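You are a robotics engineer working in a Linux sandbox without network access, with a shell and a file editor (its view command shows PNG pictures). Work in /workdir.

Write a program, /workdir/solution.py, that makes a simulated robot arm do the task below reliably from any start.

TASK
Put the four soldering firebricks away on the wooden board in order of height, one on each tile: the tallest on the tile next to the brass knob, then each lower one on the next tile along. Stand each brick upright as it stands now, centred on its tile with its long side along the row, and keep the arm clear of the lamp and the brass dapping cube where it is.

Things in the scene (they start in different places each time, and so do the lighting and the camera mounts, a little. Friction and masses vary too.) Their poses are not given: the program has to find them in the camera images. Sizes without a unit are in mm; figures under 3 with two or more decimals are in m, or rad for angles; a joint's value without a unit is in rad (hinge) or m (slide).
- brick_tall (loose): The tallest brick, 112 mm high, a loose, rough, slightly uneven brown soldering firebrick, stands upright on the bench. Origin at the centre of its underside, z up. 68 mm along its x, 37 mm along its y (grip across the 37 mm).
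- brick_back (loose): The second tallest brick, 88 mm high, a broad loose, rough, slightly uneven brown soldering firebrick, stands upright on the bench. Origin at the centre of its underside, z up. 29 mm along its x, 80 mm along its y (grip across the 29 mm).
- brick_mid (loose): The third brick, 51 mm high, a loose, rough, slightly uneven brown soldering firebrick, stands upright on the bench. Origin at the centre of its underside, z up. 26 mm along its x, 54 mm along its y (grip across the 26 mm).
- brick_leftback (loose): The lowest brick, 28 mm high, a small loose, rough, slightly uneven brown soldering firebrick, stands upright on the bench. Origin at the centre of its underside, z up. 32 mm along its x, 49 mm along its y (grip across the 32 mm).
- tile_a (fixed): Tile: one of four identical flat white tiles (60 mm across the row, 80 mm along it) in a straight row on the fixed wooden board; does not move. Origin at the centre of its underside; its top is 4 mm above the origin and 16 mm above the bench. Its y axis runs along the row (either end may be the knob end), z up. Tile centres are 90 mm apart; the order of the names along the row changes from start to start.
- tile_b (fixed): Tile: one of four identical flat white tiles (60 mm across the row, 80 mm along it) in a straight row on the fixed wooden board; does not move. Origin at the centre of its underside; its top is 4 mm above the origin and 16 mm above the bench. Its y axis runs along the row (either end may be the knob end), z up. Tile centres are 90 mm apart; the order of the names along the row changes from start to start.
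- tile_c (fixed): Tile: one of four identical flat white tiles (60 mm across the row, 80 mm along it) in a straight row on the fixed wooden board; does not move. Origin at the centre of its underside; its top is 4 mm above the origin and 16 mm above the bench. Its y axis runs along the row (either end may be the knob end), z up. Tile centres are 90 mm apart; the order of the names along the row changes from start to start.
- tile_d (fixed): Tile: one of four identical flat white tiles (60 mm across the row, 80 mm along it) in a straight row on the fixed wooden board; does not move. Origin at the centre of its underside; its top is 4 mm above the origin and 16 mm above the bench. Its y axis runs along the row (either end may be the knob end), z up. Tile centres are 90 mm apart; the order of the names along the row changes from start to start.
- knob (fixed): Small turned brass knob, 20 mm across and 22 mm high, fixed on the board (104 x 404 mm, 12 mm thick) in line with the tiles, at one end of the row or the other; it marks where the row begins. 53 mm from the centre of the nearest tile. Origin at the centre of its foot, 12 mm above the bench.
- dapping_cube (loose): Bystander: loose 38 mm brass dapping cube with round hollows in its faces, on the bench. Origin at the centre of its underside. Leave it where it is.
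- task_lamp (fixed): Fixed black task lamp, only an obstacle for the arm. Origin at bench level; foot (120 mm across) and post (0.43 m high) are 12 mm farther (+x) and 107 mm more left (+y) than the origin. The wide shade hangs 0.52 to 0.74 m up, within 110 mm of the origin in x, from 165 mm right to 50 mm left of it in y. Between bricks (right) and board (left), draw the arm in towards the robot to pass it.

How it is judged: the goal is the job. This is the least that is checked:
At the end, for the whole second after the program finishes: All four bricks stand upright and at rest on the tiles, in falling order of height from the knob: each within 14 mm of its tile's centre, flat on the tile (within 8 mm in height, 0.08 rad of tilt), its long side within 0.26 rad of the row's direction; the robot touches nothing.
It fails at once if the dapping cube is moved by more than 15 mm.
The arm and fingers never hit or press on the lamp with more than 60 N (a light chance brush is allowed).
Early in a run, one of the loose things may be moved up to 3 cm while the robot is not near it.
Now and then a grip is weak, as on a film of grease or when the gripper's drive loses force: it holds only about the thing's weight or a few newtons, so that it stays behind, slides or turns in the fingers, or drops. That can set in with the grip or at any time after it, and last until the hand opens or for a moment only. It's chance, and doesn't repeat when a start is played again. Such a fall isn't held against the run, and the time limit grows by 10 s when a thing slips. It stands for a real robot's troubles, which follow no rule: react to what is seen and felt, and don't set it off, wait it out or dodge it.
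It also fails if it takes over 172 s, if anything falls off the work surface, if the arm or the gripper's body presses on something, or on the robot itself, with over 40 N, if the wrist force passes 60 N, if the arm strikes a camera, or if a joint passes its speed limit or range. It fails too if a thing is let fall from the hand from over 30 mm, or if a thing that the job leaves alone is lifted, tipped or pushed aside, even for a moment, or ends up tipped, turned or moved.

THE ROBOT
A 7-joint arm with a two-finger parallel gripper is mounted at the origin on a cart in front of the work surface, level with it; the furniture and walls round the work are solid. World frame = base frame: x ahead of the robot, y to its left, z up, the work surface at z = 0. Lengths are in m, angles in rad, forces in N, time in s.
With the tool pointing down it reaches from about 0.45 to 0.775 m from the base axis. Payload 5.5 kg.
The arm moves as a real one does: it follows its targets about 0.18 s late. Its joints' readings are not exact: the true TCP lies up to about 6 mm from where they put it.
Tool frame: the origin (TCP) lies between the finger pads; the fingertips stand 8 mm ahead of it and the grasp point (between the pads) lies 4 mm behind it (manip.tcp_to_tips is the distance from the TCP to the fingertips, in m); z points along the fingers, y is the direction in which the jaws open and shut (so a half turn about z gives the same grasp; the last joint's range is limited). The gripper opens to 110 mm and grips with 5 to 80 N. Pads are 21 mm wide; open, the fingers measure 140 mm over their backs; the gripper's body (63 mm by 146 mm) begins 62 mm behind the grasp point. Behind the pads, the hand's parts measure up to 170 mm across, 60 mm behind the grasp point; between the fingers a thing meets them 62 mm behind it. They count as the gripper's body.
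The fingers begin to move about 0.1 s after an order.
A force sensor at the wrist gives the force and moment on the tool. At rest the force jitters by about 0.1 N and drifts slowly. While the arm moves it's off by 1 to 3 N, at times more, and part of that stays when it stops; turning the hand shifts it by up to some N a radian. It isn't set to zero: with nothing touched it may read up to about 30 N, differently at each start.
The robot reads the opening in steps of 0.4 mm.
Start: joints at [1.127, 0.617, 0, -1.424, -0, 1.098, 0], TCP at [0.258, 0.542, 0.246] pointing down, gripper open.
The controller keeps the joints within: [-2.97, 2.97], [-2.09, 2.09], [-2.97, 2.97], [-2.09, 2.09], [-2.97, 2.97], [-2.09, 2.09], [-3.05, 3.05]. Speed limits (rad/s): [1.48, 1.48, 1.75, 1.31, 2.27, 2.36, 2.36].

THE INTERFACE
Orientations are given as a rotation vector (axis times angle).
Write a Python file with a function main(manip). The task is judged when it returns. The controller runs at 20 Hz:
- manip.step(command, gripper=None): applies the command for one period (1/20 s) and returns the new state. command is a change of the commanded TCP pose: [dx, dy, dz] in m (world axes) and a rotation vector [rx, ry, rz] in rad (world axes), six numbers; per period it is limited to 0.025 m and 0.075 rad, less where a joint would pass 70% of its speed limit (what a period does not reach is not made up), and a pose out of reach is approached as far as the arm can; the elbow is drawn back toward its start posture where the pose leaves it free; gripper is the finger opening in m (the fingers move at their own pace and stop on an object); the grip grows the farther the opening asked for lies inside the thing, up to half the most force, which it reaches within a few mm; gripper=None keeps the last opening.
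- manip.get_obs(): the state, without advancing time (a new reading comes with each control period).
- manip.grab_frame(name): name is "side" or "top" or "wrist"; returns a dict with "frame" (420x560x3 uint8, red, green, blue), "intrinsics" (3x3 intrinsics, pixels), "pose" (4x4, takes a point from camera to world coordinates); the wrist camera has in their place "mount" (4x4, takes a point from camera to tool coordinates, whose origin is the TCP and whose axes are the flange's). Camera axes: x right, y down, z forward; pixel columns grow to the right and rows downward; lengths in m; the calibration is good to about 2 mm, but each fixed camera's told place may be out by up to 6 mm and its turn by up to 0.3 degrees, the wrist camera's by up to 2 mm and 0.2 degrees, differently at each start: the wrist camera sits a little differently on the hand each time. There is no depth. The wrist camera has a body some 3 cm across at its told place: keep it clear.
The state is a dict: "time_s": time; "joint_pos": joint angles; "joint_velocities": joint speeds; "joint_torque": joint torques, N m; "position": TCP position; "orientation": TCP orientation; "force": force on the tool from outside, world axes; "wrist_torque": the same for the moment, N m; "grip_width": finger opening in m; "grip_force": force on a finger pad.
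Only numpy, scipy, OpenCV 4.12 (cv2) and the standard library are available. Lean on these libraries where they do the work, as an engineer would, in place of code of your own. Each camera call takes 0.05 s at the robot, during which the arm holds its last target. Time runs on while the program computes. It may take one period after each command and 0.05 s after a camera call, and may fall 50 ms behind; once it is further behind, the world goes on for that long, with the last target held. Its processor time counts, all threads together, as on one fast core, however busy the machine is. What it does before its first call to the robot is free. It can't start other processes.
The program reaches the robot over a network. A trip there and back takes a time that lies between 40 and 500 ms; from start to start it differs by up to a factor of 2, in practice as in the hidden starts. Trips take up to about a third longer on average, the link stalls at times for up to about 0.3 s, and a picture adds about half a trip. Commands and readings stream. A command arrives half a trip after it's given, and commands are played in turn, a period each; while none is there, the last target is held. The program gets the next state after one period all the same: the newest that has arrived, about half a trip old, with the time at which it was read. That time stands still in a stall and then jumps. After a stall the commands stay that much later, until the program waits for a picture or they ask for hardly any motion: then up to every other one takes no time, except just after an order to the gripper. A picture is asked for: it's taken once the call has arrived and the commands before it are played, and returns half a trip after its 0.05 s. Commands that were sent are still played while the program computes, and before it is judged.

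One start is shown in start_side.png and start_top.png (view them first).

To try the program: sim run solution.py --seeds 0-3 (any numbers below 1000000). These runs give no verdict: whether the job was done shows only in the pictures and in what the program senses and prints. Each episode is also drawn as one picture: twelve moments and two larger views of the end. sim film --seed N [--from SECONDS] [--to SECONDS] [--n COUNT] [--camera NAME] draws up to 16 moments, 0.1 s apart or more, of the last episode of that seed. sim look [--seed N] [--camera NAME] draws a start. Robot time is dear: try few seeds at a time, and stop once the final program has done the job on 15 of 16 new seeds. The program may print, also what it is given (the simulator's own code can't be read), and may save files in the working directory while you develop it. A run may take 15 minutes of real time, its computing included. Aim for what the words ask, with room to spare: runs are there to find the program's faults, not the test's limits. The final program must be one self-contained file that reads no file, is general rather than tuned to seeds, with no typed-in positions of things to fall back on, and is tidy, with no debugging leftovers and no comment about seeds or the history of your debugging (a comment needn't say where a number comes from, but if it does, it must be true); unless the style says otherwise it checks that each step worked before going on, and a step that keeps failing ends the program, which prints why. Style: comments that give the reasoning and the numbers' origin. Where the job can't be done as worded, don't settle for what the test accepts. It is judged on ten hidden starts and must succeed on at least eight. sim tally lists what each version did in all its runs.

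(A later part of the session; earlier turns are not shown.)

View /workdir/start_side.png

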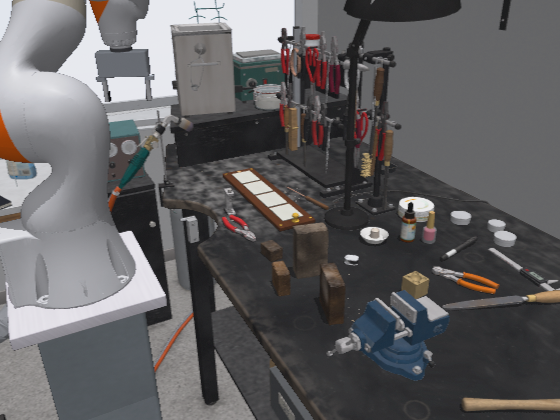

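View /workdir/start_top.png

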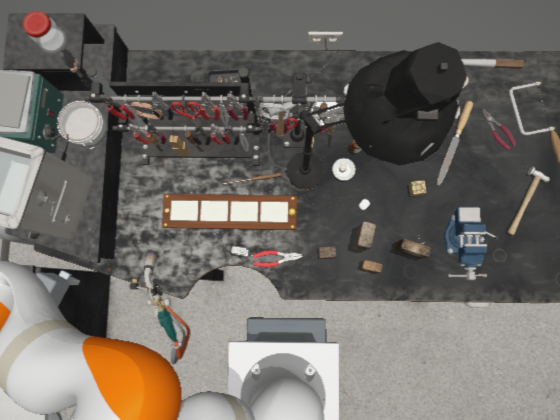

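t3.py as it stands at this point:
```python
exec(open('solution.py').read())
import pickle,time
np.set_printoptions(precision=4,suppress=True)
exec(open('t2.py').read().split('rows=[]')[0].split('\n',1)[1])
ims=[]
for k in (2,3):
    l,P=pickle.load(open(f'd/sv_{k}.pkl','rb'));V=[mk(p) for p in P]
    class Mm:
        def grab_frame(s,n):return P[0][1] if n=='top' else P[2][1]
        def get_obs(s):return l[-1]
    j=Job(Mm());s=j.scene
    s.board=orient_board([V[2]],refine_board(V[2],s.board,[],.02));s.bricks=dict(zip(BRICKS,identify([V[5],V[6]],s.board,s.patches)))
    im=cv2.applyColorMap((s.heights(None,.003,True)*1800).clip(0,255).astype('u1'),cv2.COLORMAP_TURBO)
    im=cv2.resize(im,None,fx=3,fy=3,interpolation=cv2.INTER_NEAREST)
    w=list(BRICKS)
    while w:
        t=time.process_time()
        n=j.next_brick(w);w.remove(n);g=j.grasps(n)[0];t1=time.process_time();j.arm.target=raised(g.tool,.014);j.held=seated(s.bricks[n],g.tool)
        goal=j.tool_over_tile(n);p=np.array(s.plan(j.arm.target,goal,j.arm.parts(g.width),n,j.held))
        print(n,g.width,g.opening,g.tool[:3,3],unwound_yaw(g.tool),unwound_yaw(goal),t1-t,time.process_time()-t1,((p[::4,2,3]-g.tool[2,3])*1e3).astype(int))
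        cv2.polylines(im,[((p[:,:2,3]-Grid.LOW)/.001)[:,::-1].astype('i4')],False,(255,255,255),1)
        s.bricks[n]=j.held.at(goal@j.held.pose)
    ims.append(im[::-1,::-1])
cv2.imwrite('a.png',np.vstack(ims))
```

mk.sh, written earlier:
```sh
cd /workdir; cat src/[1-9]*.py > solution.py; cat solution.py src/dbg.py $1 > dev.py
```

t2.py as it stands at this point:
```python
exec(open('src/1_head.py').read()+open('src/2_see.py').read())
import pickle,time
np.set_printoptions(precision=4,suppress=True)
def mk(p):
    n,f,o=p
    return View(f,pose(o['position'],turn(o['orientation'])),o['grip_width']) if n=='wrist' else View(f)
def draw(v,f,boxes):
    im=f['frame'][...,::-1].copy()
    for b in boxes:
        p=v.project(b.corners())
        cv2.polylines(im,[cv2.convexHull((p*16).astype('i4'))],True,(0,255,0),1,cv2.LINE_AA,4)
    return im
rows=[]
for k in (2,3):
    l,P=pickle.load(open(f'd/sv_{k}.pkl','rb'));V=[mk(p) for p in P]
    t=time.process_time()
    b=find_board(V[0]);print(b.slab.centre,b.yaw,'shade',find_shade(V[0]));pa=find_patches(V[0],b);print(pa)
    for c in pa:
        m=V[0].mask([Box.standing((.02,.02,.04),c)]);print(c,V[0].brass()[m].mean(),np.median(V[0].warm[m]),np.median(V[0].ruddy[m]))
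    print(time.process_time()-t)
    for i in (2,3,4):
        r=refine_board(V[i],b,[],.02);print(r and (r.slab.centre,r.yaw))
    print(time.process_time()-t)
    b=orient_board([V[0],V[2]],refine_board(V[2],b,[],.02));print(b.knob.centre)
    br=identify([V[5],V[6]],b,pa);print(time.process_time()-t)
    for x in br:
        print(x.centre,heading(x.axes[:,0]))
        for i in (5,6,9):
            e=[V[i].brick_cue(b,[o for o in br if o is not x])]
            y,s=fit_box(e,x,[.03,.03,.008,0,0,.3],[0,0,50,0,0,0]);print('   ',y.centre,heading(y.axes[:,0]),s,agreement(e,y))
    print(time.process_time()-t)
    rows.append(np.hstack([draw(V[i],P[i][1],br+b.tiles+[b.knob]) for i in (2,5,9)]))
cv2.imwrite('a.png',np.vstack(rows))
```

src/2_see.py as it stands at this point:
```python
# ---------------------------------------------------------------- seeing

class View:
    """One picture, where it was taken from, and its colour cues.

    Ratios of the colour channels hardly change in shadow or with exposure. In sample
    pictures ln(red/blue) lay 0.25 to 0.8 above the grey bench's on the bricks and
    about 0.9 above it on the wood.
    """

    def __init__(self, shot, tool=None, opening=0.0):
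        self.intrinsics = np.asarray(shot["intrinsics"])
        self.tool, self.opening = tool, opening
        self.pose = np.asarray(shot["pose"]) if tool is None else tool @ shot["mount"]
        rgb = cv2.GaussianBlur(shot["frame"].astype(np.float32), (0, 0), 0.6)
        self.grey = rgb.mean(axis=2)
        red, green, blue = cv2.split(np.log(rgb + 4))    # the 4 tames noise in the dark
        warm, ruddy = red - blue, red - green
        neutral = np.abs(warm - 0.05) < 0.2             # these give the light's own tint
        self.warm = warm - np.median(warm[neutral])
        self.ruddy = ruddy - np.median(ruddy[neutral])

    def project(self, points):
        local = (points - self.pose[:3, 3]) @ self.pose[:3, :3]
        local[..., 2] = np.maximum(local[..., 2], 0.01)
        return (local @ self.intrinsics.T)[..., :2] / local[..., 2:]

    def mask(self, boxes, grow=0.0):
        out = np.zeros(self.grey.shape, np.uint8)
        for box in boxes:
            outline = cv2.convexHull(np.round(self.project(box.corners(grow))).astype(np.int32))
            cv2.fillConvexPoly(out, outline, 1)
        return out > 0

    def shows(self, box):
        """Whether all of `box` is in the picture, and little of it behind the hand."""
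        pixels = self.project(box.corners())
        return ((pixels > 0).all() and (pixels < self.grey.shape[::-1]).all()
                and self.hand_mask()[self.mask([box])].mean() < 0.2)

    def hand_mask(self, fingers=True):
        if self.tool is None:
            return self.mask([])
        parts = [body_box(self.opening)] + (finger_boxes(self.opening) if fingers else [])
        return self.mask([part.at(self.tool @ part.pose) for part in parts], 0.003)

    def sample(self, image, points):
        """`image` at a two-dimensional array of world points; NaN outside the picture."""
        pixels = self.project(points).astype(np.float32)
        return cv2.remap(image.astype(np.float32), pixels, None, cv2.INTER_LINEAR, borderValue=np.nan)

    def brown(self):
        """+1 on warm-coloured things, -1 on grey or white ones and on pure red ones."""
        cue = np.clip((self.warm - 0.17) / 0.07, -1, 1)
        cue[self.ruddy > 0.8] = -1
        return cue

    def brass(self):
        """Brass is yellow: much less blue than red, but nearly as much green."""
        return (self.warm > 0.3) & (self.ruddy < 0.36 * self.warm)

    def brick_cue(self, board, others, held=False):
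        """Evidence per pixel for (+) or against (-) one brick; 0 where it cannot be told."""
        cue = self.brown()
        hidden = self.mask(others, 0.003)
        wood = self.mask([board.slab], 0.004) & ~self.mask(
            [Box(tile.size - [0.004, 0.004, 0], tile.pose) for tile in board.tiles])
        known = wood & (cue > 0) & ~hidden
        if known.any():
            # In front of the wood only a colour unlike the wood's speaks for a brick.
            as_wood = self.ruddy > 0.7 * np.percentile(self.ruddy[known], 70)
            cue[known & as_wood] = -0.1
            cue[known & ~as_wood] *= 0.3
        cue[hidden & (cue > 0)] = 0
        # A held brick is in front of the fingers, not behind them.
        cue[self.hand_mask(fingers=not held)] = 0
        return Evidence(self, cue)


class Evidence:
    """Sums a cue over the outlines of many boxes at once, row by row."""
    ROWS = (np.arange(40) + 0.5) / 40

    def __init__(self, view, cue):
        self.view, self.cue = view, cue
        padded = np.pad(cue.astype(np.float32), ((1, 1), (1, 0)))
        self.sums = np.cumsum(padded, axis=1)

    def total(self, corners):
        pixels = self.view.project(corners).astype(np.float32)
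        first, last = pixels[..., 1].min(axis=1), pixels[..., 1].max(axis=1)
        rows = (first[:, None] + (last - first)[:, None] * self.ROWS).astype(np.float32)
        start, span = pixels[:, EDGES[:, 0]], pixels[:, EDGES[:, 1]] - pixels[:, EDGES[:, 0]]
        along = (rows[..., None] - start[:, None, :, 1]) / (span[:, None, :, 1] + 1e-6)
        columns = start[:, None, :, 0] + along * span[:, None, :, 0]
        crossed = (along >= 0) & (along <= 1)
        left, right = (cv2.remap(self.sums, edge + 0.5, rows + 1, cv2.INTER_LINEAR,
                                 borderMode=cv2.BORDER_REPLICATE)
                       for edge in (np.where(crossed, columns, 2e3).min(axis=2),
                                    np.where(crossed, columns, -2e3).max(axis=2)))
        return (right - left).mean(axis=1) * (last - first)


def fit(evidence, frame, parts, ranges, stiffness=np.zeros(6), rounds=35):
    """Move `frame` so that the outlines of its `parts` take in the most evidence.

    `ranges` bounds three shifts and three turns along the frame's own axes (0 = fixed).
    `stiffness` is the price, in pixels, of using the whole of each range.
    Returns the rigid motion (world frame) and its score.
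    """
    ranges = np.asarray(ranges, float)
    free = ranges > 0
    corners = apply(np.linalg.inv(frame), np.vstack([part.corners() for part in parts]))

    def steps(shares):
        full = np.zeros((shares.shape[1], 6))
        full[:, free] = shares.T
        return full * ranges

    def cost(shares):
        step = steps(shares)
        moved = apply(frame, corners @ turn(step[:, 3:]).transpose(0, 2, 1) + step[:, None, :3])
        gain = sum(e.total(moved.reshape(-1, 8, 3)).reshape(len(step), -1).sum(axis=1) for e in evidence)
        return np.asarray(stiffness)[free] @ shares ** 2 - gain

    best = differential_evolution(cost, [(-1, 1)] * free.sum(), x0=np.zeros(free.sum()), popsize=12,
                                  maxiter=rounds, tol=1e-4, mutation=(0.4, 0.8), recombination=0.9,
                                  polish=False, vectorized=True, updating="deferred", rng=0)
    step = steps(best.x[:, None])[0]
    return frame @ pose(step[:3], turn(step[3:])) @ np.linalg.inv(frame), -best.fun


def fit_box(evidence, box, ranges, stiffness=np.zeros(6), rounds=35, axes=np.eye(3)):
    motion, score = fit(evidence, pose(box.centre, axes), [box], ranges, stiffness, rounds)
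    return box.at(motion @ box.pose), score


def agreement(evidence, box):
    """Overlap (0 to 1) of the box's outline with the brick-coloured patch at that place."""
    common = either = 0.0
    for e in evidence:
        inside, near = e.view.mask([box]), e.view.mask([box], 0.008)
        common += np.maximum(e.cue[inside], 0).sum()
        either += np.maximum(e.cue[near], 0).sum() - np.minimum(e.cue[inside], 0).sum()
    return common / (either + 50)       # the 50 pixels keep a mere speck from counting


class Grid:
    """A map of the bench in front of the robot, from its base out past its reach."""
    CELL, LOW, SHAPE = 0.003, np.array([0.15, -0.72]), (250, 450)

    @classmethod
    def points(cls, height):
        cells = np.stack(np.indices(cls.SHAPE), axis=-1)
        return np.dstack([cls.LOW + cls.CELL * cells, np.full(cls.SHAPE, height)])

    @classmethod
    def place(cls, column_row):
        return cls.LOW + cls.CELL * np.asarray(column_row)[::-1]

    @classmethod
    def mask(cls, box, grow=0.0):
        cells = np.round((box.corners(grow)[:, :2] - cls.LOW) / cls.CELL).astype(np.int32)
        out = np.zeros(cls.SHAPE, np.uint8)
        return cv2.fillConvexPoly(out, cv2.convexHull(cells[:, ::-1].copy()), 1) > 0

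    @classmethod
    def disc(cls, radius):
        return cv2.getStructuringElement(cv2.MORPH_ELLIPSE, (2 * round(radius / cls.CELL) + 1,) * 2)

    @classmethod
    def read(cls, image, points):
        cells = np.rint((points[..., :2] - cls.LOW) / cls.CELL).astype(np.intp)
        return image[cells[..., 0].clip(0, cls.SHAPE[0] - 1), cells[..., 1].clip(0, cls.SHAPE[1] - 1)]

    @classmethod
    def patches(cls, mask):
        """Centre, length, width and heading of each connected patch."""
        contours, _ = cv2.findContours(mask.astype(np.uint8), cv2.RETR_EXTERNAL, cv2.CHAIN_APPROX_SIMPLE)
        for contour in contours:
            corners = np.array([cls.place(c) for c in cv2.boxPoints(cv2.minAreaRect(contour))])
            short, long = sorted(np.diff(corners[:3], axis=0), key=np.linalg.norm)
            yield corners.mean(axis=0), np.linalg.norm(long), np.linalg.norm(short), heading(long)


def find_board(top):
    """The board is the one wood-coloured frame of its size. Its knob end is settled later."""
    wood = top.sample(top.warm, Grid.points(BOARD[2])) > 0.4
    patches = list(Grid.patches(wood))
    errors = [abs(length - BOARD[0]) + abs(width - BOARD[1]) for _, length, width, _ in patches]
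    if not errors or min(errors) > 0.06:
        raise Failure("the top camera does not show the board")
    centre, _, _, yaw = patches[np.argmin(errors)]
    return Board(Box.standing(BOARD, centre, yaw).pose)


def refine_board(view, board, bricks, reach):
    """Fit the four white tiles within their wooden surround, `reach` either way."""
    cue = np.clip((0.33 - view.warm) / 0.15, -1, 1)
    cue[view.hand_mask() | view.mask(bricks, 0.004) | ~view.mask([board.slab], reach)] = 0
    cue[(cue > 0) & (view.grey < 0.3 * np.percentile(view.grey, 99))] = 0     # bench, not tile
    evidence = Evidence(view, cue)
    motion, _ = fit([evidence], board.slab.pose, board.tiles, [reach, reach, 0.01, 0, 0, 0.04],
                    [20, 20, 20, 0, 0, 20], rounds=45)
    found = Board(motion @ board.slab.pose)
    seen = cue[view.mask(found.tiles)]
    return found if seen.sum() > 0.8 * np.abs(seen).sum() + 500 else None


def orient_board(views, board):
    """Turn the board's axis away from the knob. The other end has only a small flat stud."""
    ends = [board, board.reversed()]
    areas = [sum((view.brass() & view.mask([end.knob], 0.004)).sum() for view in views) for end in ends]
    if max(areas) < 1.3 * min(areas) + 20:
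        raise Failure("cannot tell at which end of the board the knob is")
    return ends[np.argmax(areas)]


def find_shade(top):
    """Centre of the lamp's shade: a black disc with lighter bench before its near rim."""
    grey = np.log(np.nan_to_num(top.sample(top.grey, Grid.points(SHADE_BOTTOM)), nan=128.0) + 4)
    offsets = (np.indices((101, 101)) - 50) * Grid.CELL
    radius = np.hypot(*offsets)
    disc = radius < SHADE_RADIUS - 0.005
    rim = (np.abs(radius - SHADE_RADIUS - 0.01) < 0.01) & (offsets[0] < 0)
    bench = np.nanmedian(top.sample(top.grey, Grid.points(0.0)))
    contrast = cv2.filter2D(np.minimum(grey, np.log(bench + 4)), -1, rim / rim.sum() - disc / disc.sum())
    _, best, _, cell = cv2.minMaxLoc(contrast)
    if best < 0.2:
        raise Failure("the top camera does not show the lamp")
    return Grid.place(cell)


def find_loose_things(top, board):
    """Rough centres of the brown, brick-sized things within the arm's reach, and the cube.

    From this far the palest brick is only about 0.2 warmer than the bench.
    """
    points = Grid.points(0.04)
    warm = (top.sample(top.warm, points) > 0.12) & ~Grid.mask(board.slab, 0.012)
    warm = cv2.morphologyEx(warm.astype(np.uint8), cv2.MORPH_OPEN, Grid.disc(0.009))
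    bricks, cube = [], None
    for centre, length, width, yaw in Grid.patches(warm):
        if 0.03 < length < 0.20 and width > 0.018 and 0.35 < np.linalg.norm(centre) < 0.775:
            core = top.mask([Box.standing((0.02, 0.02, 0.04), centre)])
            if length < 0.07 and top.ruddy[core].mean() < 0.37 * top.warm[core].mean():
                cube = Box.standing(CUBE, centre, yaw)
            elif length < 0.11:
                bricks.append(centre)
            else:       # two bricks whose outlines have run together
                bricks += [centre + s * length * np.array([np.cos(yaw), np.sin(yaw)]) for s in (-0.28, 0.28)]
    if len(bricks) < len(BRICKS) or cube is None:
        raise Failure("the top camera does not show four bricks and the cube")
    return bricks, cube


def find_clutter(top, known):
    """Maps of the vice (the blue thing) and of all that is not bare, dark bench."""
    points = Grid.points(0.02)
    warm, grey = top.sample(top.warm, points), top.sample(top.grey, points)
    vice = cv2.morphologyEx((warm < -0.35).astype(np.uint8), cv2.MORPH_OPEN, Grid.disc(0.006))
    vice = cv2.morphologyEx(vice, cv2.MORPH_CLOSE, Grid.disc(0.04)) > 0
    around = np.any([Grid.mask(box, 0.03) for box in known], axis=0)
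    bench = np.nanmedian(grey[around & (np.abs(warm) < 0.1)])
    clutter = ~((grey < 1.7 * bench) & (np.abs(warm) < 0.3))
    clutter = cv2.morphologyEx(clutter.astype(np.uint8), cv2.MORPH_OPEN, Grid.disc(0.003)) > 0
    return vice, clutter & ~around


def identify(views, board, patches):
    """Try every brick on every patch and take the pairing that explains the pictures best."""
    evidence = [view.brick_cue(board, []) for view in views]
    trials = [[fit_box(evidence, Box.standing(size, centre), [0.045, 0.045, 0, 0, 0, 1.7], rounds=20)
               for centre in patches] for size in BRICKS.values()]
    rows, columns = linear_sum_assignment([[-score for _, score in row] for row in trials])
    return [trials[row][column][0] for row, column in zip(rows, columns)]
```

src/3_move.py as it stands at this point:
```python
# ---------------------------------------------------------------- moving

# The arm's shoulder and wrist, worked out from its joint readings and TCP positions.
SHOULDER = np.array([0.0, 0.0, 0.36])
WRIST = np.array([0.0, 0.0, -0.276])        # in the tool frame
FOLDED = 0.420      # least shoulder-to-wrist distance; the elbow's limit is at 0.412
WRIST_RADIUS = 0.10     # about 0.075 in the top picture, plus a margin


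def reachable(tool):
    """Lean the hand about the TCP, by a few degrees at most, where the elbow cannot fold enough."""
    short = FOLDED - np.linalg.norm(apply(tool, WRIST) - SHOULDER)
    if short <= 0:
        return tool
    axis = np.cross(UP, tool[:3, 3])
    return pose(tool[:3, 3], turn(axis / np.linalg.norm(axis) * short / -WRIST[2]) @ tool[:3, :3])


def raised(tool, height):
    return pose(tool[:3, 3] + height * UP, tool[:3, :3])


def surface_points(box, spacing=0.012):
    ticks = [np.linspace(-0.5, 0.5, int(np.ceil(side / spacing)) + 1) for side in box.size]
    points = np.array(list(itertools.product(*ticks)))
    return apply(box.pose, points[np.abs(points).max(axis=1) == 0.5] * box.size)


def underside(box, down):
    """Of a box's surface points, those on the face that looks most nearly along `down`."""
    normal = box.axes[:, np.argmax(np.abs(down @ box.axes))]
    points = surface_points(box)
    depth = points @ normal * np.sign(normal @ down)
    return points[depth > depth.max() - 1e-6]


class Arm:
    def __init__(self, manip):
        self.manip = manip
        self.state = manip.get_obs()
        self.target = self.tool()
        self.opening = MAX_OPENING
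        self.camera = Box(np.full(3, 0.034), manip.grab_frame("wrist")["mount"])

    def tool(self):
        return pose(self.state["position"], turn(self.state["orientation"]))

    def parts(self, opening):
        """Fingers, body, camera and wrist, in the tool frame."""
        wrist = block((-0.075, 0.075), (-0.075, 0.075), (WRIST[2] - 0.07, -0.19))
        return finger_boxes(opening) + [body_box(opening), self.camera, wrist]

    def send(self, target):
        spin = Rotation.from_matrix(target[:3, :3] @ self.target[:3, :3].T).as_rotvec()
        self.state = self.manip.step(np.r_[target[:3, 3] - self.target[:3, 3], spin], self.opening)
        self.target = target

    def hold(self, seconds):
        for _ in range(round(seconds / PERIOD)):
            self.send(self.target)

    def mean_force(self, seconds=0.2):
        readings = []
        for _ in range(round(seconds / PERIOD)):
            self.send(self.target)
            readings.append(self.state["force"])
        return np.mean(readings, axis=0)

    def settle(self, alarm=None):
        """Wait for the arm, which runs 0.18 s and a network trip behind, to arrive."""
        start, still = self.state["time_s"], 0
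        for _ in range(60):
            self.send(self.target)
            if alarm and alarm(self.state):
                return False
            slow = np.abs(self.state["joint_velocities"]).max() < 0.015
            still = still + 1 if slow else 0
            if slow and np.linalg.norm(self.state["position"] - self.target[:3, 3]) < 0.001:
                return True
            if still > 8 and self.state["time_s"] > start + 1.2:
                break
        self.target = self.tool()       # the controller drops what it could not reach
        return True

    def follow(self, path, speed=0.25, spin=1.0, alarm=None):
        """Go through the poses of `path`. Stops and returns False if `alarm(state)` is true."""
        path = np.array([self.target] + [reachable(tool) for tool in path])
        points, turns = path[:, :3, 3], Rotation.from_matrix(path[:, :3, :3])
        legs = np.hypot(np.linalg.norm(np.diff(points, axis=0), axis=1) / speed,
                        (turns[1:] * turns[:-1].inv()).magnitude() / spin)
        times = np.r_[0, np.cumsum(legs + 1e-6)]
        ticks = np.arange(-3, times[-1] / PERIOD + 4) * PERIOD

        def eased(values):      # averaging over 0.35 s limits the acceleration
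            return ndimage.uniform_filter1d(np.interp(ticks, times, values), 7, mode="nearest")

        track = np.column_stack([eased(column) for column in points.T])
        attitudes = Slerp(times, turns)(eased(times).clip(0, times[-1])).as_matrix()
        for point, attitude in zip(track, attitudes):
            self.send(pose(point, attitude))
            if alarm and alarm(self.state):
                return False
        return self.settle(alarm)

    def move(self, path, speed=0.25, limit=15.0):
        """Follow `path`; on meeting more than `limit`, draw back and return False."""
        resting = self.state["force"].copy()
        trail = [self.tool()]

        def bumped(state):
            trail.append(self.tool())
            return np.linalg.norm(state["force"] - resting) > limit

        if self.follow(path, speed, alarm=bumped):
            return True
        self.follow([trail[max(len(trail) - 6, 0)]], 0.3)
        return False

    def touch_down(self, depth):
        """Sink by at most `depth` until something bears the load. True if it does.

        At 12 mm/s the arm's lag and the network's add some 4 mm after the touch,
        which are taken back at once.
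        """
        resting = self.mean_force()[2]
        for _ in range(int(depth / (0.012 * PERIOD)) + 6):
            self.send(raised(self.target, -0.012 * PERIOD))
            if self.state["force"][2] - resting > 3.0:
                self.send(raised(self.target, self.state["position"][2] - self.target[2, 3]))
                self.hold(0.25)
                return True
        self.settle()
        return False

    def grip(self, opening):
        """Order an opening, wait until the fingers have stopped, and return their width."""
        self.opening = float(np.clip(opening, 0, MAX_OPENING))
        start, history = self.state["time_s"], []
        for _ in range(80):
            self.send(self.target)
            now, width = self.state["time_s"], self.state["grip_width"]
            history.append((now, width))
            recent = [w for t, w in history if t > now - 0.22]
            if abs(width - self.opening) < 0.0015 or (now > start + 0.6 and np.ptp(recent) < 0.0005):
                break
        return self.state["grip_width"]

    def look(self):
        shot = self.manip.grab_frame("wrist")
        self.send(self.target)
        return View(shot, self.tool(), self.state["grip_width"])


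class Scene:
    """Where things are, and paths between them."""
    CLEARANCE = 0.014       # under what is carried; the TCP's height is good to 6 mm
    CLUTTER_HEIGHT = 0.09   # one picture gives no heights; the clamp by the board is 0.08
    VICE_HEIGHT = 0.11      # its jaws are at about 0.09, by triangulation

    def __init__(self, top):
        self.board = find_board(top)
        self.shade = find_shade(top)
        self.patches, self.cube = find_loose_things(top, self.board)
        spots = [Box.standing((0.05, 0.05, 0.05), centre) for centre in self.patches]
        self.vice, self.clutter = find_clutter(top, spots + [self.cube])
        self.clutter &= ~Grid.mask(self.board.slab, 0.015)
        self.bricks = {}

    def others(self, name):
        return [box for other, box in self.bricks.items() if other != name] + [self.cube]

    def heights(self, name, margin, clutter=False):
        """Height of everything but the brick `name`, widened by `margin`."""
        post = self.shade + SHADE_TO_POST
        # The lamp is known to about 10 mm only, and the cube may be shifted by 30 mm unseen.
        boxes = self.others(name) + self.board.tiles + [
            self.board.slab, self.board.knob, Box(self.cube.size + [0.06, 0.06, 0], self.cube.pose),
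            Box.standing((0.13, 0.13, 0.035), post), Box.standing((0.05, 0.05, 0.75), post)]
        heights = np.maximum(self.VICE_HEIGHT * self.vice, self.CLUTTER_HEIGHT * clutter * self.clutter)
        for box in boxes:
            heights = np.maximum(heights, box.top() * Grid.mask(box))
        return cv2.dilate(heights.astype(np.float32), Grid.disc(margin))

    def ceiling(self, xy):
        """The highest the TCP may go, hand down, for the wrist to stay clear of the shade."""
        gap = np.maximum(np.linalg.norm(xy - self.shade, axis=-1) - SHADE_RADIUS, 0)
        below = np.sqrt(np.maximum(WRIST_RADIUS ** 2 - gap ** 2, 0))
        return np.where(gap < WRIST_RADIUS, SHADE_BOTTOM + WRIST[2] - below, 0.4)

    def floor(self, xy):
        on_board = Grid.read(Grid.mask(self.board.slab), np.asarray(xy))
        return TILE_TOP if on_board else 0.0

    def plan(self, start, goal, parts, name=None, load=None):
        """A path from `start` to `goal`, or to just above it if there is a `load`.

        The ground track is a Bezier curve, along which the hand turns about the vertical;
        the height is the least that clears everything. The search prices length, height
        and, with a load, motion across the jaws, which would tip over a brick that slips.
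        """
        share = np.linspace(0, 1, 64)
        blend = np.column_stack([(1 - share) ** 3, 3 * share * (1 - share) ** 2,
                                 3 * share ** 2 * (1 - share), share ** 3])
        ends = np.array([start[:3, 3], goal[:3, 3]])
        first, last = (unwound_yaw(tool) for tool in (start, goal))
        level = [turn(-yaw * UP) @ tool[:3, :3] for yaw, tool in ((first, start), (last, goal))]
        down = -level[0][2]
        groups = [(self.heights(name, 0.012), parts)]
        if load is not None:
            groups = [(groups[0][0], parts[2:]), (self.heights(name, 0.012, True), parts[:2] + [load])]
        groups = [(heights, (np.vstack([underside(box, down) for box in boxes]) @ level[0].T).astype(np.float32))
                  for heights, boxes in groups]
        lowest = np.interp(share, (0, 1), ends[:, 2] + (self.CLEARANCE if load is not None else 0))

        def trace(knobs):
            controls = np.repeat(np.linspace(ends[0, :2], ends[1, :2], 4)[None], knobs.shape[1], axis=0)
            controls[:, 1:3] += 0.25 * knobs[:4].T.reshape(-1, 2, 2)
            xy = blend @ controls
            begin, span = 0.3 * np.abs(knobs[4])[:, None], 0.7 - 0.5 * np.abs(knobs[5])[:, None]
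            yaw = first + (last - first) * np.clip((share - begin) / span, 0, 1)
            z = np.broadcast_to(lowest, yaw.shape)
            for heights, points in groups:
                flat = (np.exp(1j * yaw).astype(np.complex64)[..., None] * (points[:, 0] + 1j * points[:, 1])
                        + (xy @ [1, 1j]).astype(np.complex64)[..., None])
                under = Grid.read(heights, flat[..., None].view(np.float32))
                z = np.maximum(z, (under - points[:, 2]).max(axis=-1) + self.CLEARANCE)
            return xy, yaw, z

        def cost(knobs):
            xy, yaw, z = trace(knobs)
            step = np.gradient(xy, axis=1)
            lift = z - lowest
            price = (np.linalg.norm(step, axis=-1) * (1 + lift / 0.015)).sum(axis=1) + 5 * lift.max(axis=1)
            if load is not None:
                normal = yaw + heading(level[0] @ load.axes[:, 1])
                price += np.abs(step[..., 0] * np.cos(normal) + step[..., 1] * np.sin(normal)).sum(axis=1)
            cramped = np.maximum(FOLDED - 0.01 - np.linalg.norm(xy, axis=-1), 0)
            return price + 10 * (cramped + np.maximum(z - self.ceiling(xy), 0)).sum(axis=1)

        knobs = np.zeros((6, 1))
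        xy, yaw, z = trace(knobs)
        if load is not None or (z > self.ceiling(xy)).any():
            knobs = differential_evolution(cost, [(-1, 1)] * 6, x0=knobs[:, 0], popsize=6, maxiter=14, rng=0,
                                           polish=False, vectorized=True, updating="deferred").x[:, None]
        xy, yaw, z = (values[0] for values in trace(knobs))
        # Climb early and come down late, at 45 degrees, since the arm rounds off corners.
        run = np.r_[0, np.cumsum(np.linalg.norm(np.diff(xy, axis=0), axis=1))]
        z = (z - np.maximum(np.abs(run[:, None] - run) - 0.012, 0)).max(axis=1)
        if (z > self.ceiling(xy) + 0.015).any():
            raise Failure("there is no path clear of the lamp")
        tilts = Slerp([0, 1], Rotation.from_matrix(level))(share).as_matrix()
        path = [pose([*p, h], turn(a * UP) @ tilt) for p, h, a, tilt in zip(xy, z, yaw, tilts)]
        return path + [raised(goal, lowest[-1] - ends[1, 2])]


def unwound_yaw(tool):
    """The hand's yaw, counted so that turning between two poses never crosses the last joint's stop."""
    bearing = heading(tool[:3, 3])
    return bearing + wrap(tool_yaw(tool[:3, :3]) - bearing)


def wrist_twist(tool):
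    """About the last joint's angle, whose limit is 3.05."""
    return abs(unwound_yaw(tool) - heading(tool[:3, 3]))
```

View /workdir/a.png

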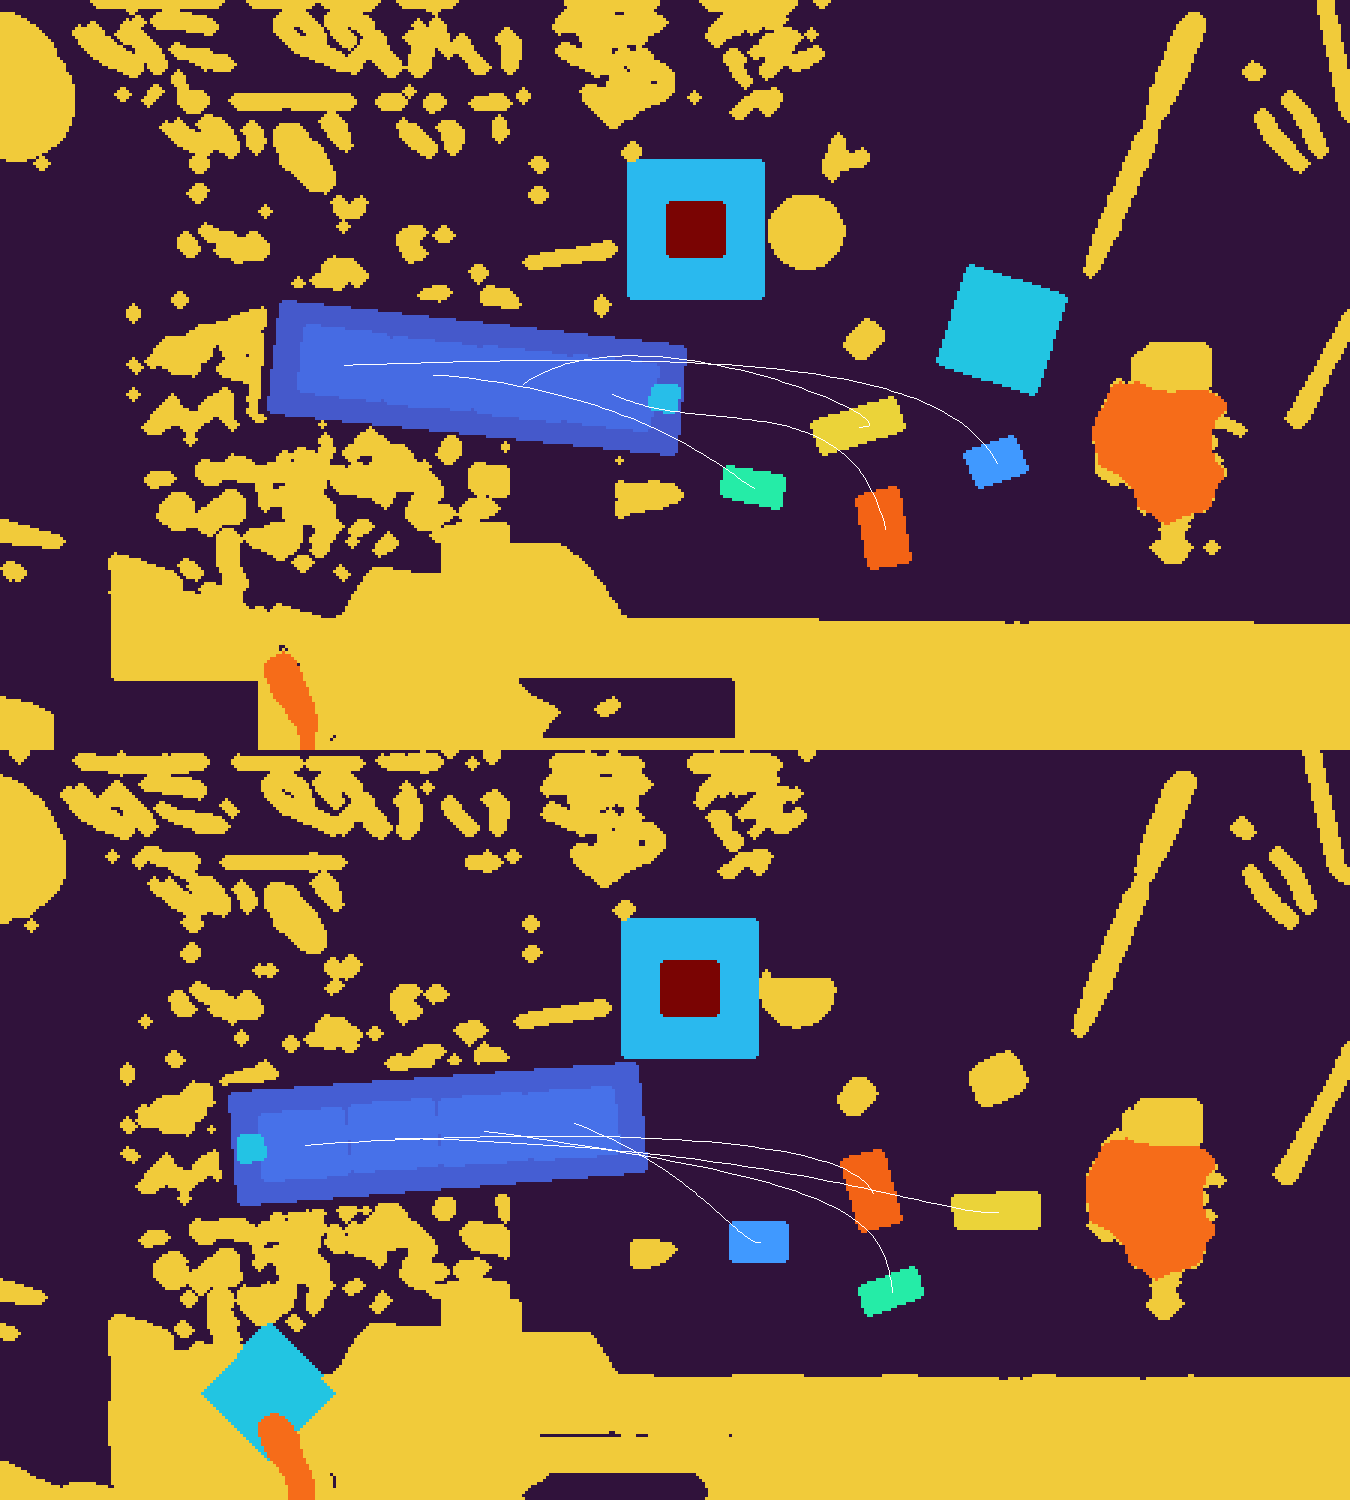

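```bash
cd /workdir; python3 - <<'E'
s=open('src/2_see.py').read()
a=s.index('def find_loose_things');b=s.index('def identify')
s=s[:a]+'''def find_loose_things(top, board):
    """Rough centres of the brown, brick-sized things right of the board's middle, and the cube.

    From this far the palest brick is only about 0.2 warmer than the bench. The ratio of
    ruddy to warm was about 0.28 on the cube, 0.45 to 0.5 on the bricks, more on red things.
    """
    points = Grid.points(0.04)
    warm = (top.sample(top.warm, points) > 0.12) & ~Grid.mask(board.slab, 0.012)
    warm &= (points[..., 1] < board.slab.centre[1]) & (top.sample(top.ruddy - 0.75 * top.warm, points) < 0.05)
    warm = cv2.morphologyEx(warm.astype(np.uint8), cv2.MORPH_OPEN, Grid.disc(0.009))
    bricks, cubes = [], []
    for centre, length, width, yaw in Grid.patches(warm):
        if 0.03 < length < 0.20 and width > 0.018 and 0.35 < np.linalg.norm(centre) < 0.775:
            core = top.mask([Box.standing((0.02, 0.02, 0.04), centre)])
            if length < 0.07 and top.ruddy[core].mean() < 0.37 * top.warm[core].mean():
                cubes.append((width, Box.standing(CUBE, centre, yaw)))
            elif length < 0.12:
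                bricks.append(centre)
            else:       # two bricks whose outlines have run together
                bricks += [centre + s * length * np.array([np.cos(yaw), np.sin(yaw)]) for s in (-0.28, 0.28)]
    if len(bricks) < len(BRICKS) or not cubes:
        raise Failure("the top camera does not show four bricks and the cube")
    return bricks, max(cubes, key=lambda cube: cube[0])[1]


def find_clutter(top, board, loose):
    """Height maps of the vice (the blue thing) and of all else that is not bare, dark bench.

    One picture gives no heights, so they are taken on the safe side: triangulating sample
    pictures gave 0.09 for the vice's jaws and 0.08 for the tallest thing beside the board.
    Odds and ends under 45 mm long are taken to be 25 mm high.
    """
    points = Grid.points(0.02)
    warm, grey = top.sample(top.warm, points), top.sample(top.grey, points)
    vice = cv2.morphologyEx((warm < -0.35).astype(np.uint8), cv2.MORPH_OPEN, Grid.disc(0.006))
    vice = cv2.morphologyEx(vice, cv2.MORPH_CLOSE, Grid.disc(0.04))
    around = np.any([Grid.mask(box, 0.03) for box in loose], axis=0)
    bench = np.nanmedian(grey[around & (np.abs(warm) < 0.1)])
    bare = (grey < 1.7 * bench) & (np.abs(warm) < 0.3) | around | Grid.mask(board.slab, 0.015)
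    labels, _ = ndimage.label(cv2.morphologyEx((~bare).astype(np.uint8), cv2.MORPH_OPEN, Grid.disc(0.003)))
    lengths = [Grid.CELL * max(span.stop - span.start for span in spans) for spans in ndimage.find_objects(labels)]
    return 0.11 * vice, np.r_[0, np.where(np.array(lengths) < 0.045, 0.025, 0.09)][labels]


'''+s[b:]
open('src/2_see.py','w').write(s)
s=open('src/3_move.py').read()
s=s.replace('''    CLUTTER_HEIGHT = 0.09   # one picture gives no heights; the clamp by the board is 0.08
    VICE_HEIGHT = 0.11      # its jaws are at about 0.09, by triangulation
''','')
s=s.replace('''find_clutter(top, spots + [self.cube])
        self.clutter &= ~Grid.mask(self.board.slab, 0.015)
''','''find_clutter(top, self.board, spots + [self.cube])
''')
s=s.replace("np.maximum(self.VICE_HEIGHT * self.vice, self.CLUTTER_HEIGHT * clutter * self.clutter)","np.maximum(self.vice, self.clutter) if clutter else self.vice")
s=s.replace("ends[:, 2] + (self.CLEARANCE if load is not None else 0))","ends[:, 2] + [0, 0 if load is None else self.CLEARANCE])")
open('src/3_move.py','w').write(s)
E
sh mk.sh; python3 t3.py; sim run dev.py --seeds 0-1
```

```text
lowest 0.032 0.062 [ 0.4368 -0.3673  0.018 ] -1.230306186830616 -1.6790992699031433 0.09015505999999984 0.6382554170000003 [20 46 52 52 52 52 52 38 38 38 25 37 36 32 32 32 32]
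third 0.026 0.055999999999999994 [ 0.4119 -0.1244  0.0295] -1.7439321869546336 -1.6790992699031433 0.061668227000000186 0.693129602 [16 18 19 19 20 21 22 28 28 45 50 50 50 32 32 32 32]
second 0.029 0.059 [ 0.4728 -0.2296  0.076 ] -1.2426146710904638 -1.6790992699031435 0.07035263200000008 0.6675056050000001 [16 17 18 18 19 20 21 22 23 24 26 28 32 32 32 32 32]
tall 0.037 0.067 [ 0.3704 -0.2559  0.062 ] 0.18617340662325077 1.4624933836866494 0.05942380800000002 0.7022560470000005 [14 16 17 18 19 20 21 22 23 24 26 26 28 50 50 50 32]
tall 0.037 0.067 [ 0.4569 -0.2431  0.062 ] 0.23166300462325284 1.6496471311148686 0.06662309699999991 0.565755222 [14 16 17 18 19 20 21 22 24 29 33 33 33 33 33 33 33]
second 0.029 0.059 [ 0.4375 -0.3683  0.048 ] -1.5487720453785254 -1.4919455224749245 0.07499033299999969 0.6817519320000001 [14 15 17 18 19 20 21 22 24 25 26 29 33 33 33 33 33]
third 0.026 0.055999999999999994 [ 0.357  -0.2625  0.0295] -1.2694591708332346 -1.4919455224749243 0.09811939200000008 0.8114737769999998 [14 16 17 18 19 20 21 23 24 25 26 27 29 33 33 33 33]
lowest 0.032 0.062 [ 0.4071 -0.1308  0.018 ] -1.5717154484420934 -1.4919455224749245 0.09830611699999992 0.7724725359999987 [17 17 18 19 20 21 22 23 24 25 26 29 29 33 33 33 33]
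seed 0: stopped at 35.41 s: the force at the wrist passed 60 N (35.41 s, 0.72 s of it while the program computed)
  peaks (forces smoothed over 0.04 s; joint_speed as a share of its limit): {'wrist_N': 61.71, 'joint_speed': 0.37}
  printed:
          board (array([0.5229, 0.1529, 0.0085]), np.float64(1.465))
          hold 24.7 lowest slid 1.2 [ 0.0907 -0.4771 -0.6577] 0.015 ag 0.95 w 31.5 [ 0.2089 -0.3181 -0.4309]
          hold 33.0 lowest slid 0.6 [ 0.1521 -0.0294  0.2783] 0.011 ag 0.85 w 31.5 [-0.4    -0.5372 -0.2795]
          board (array([0.5213, 0.1539, 0.0098]), np.float64(1.459))
    saved d/r_21537852.pkl
seed 1: ran (16.84 s, 0.34 s of it while the program computed)
  peaks (forces smoothed over 0.04 s; joint_speed as a share of its limit): {'wrist_N': 1.65, 'joint_speed': 0.32}
  printed:
          board (array([0.5189, 0.1916, 0.0084]), np.float64(1.65))
    Stopped: there is no path clear of the lamp.
    saved d/r_21536977.pkl
seed 0 drawn, picture: /workdir/pics/film_6_0.png
seed 1 drawn, picture: /workdir/pics/film_6_1.png
2 run
```

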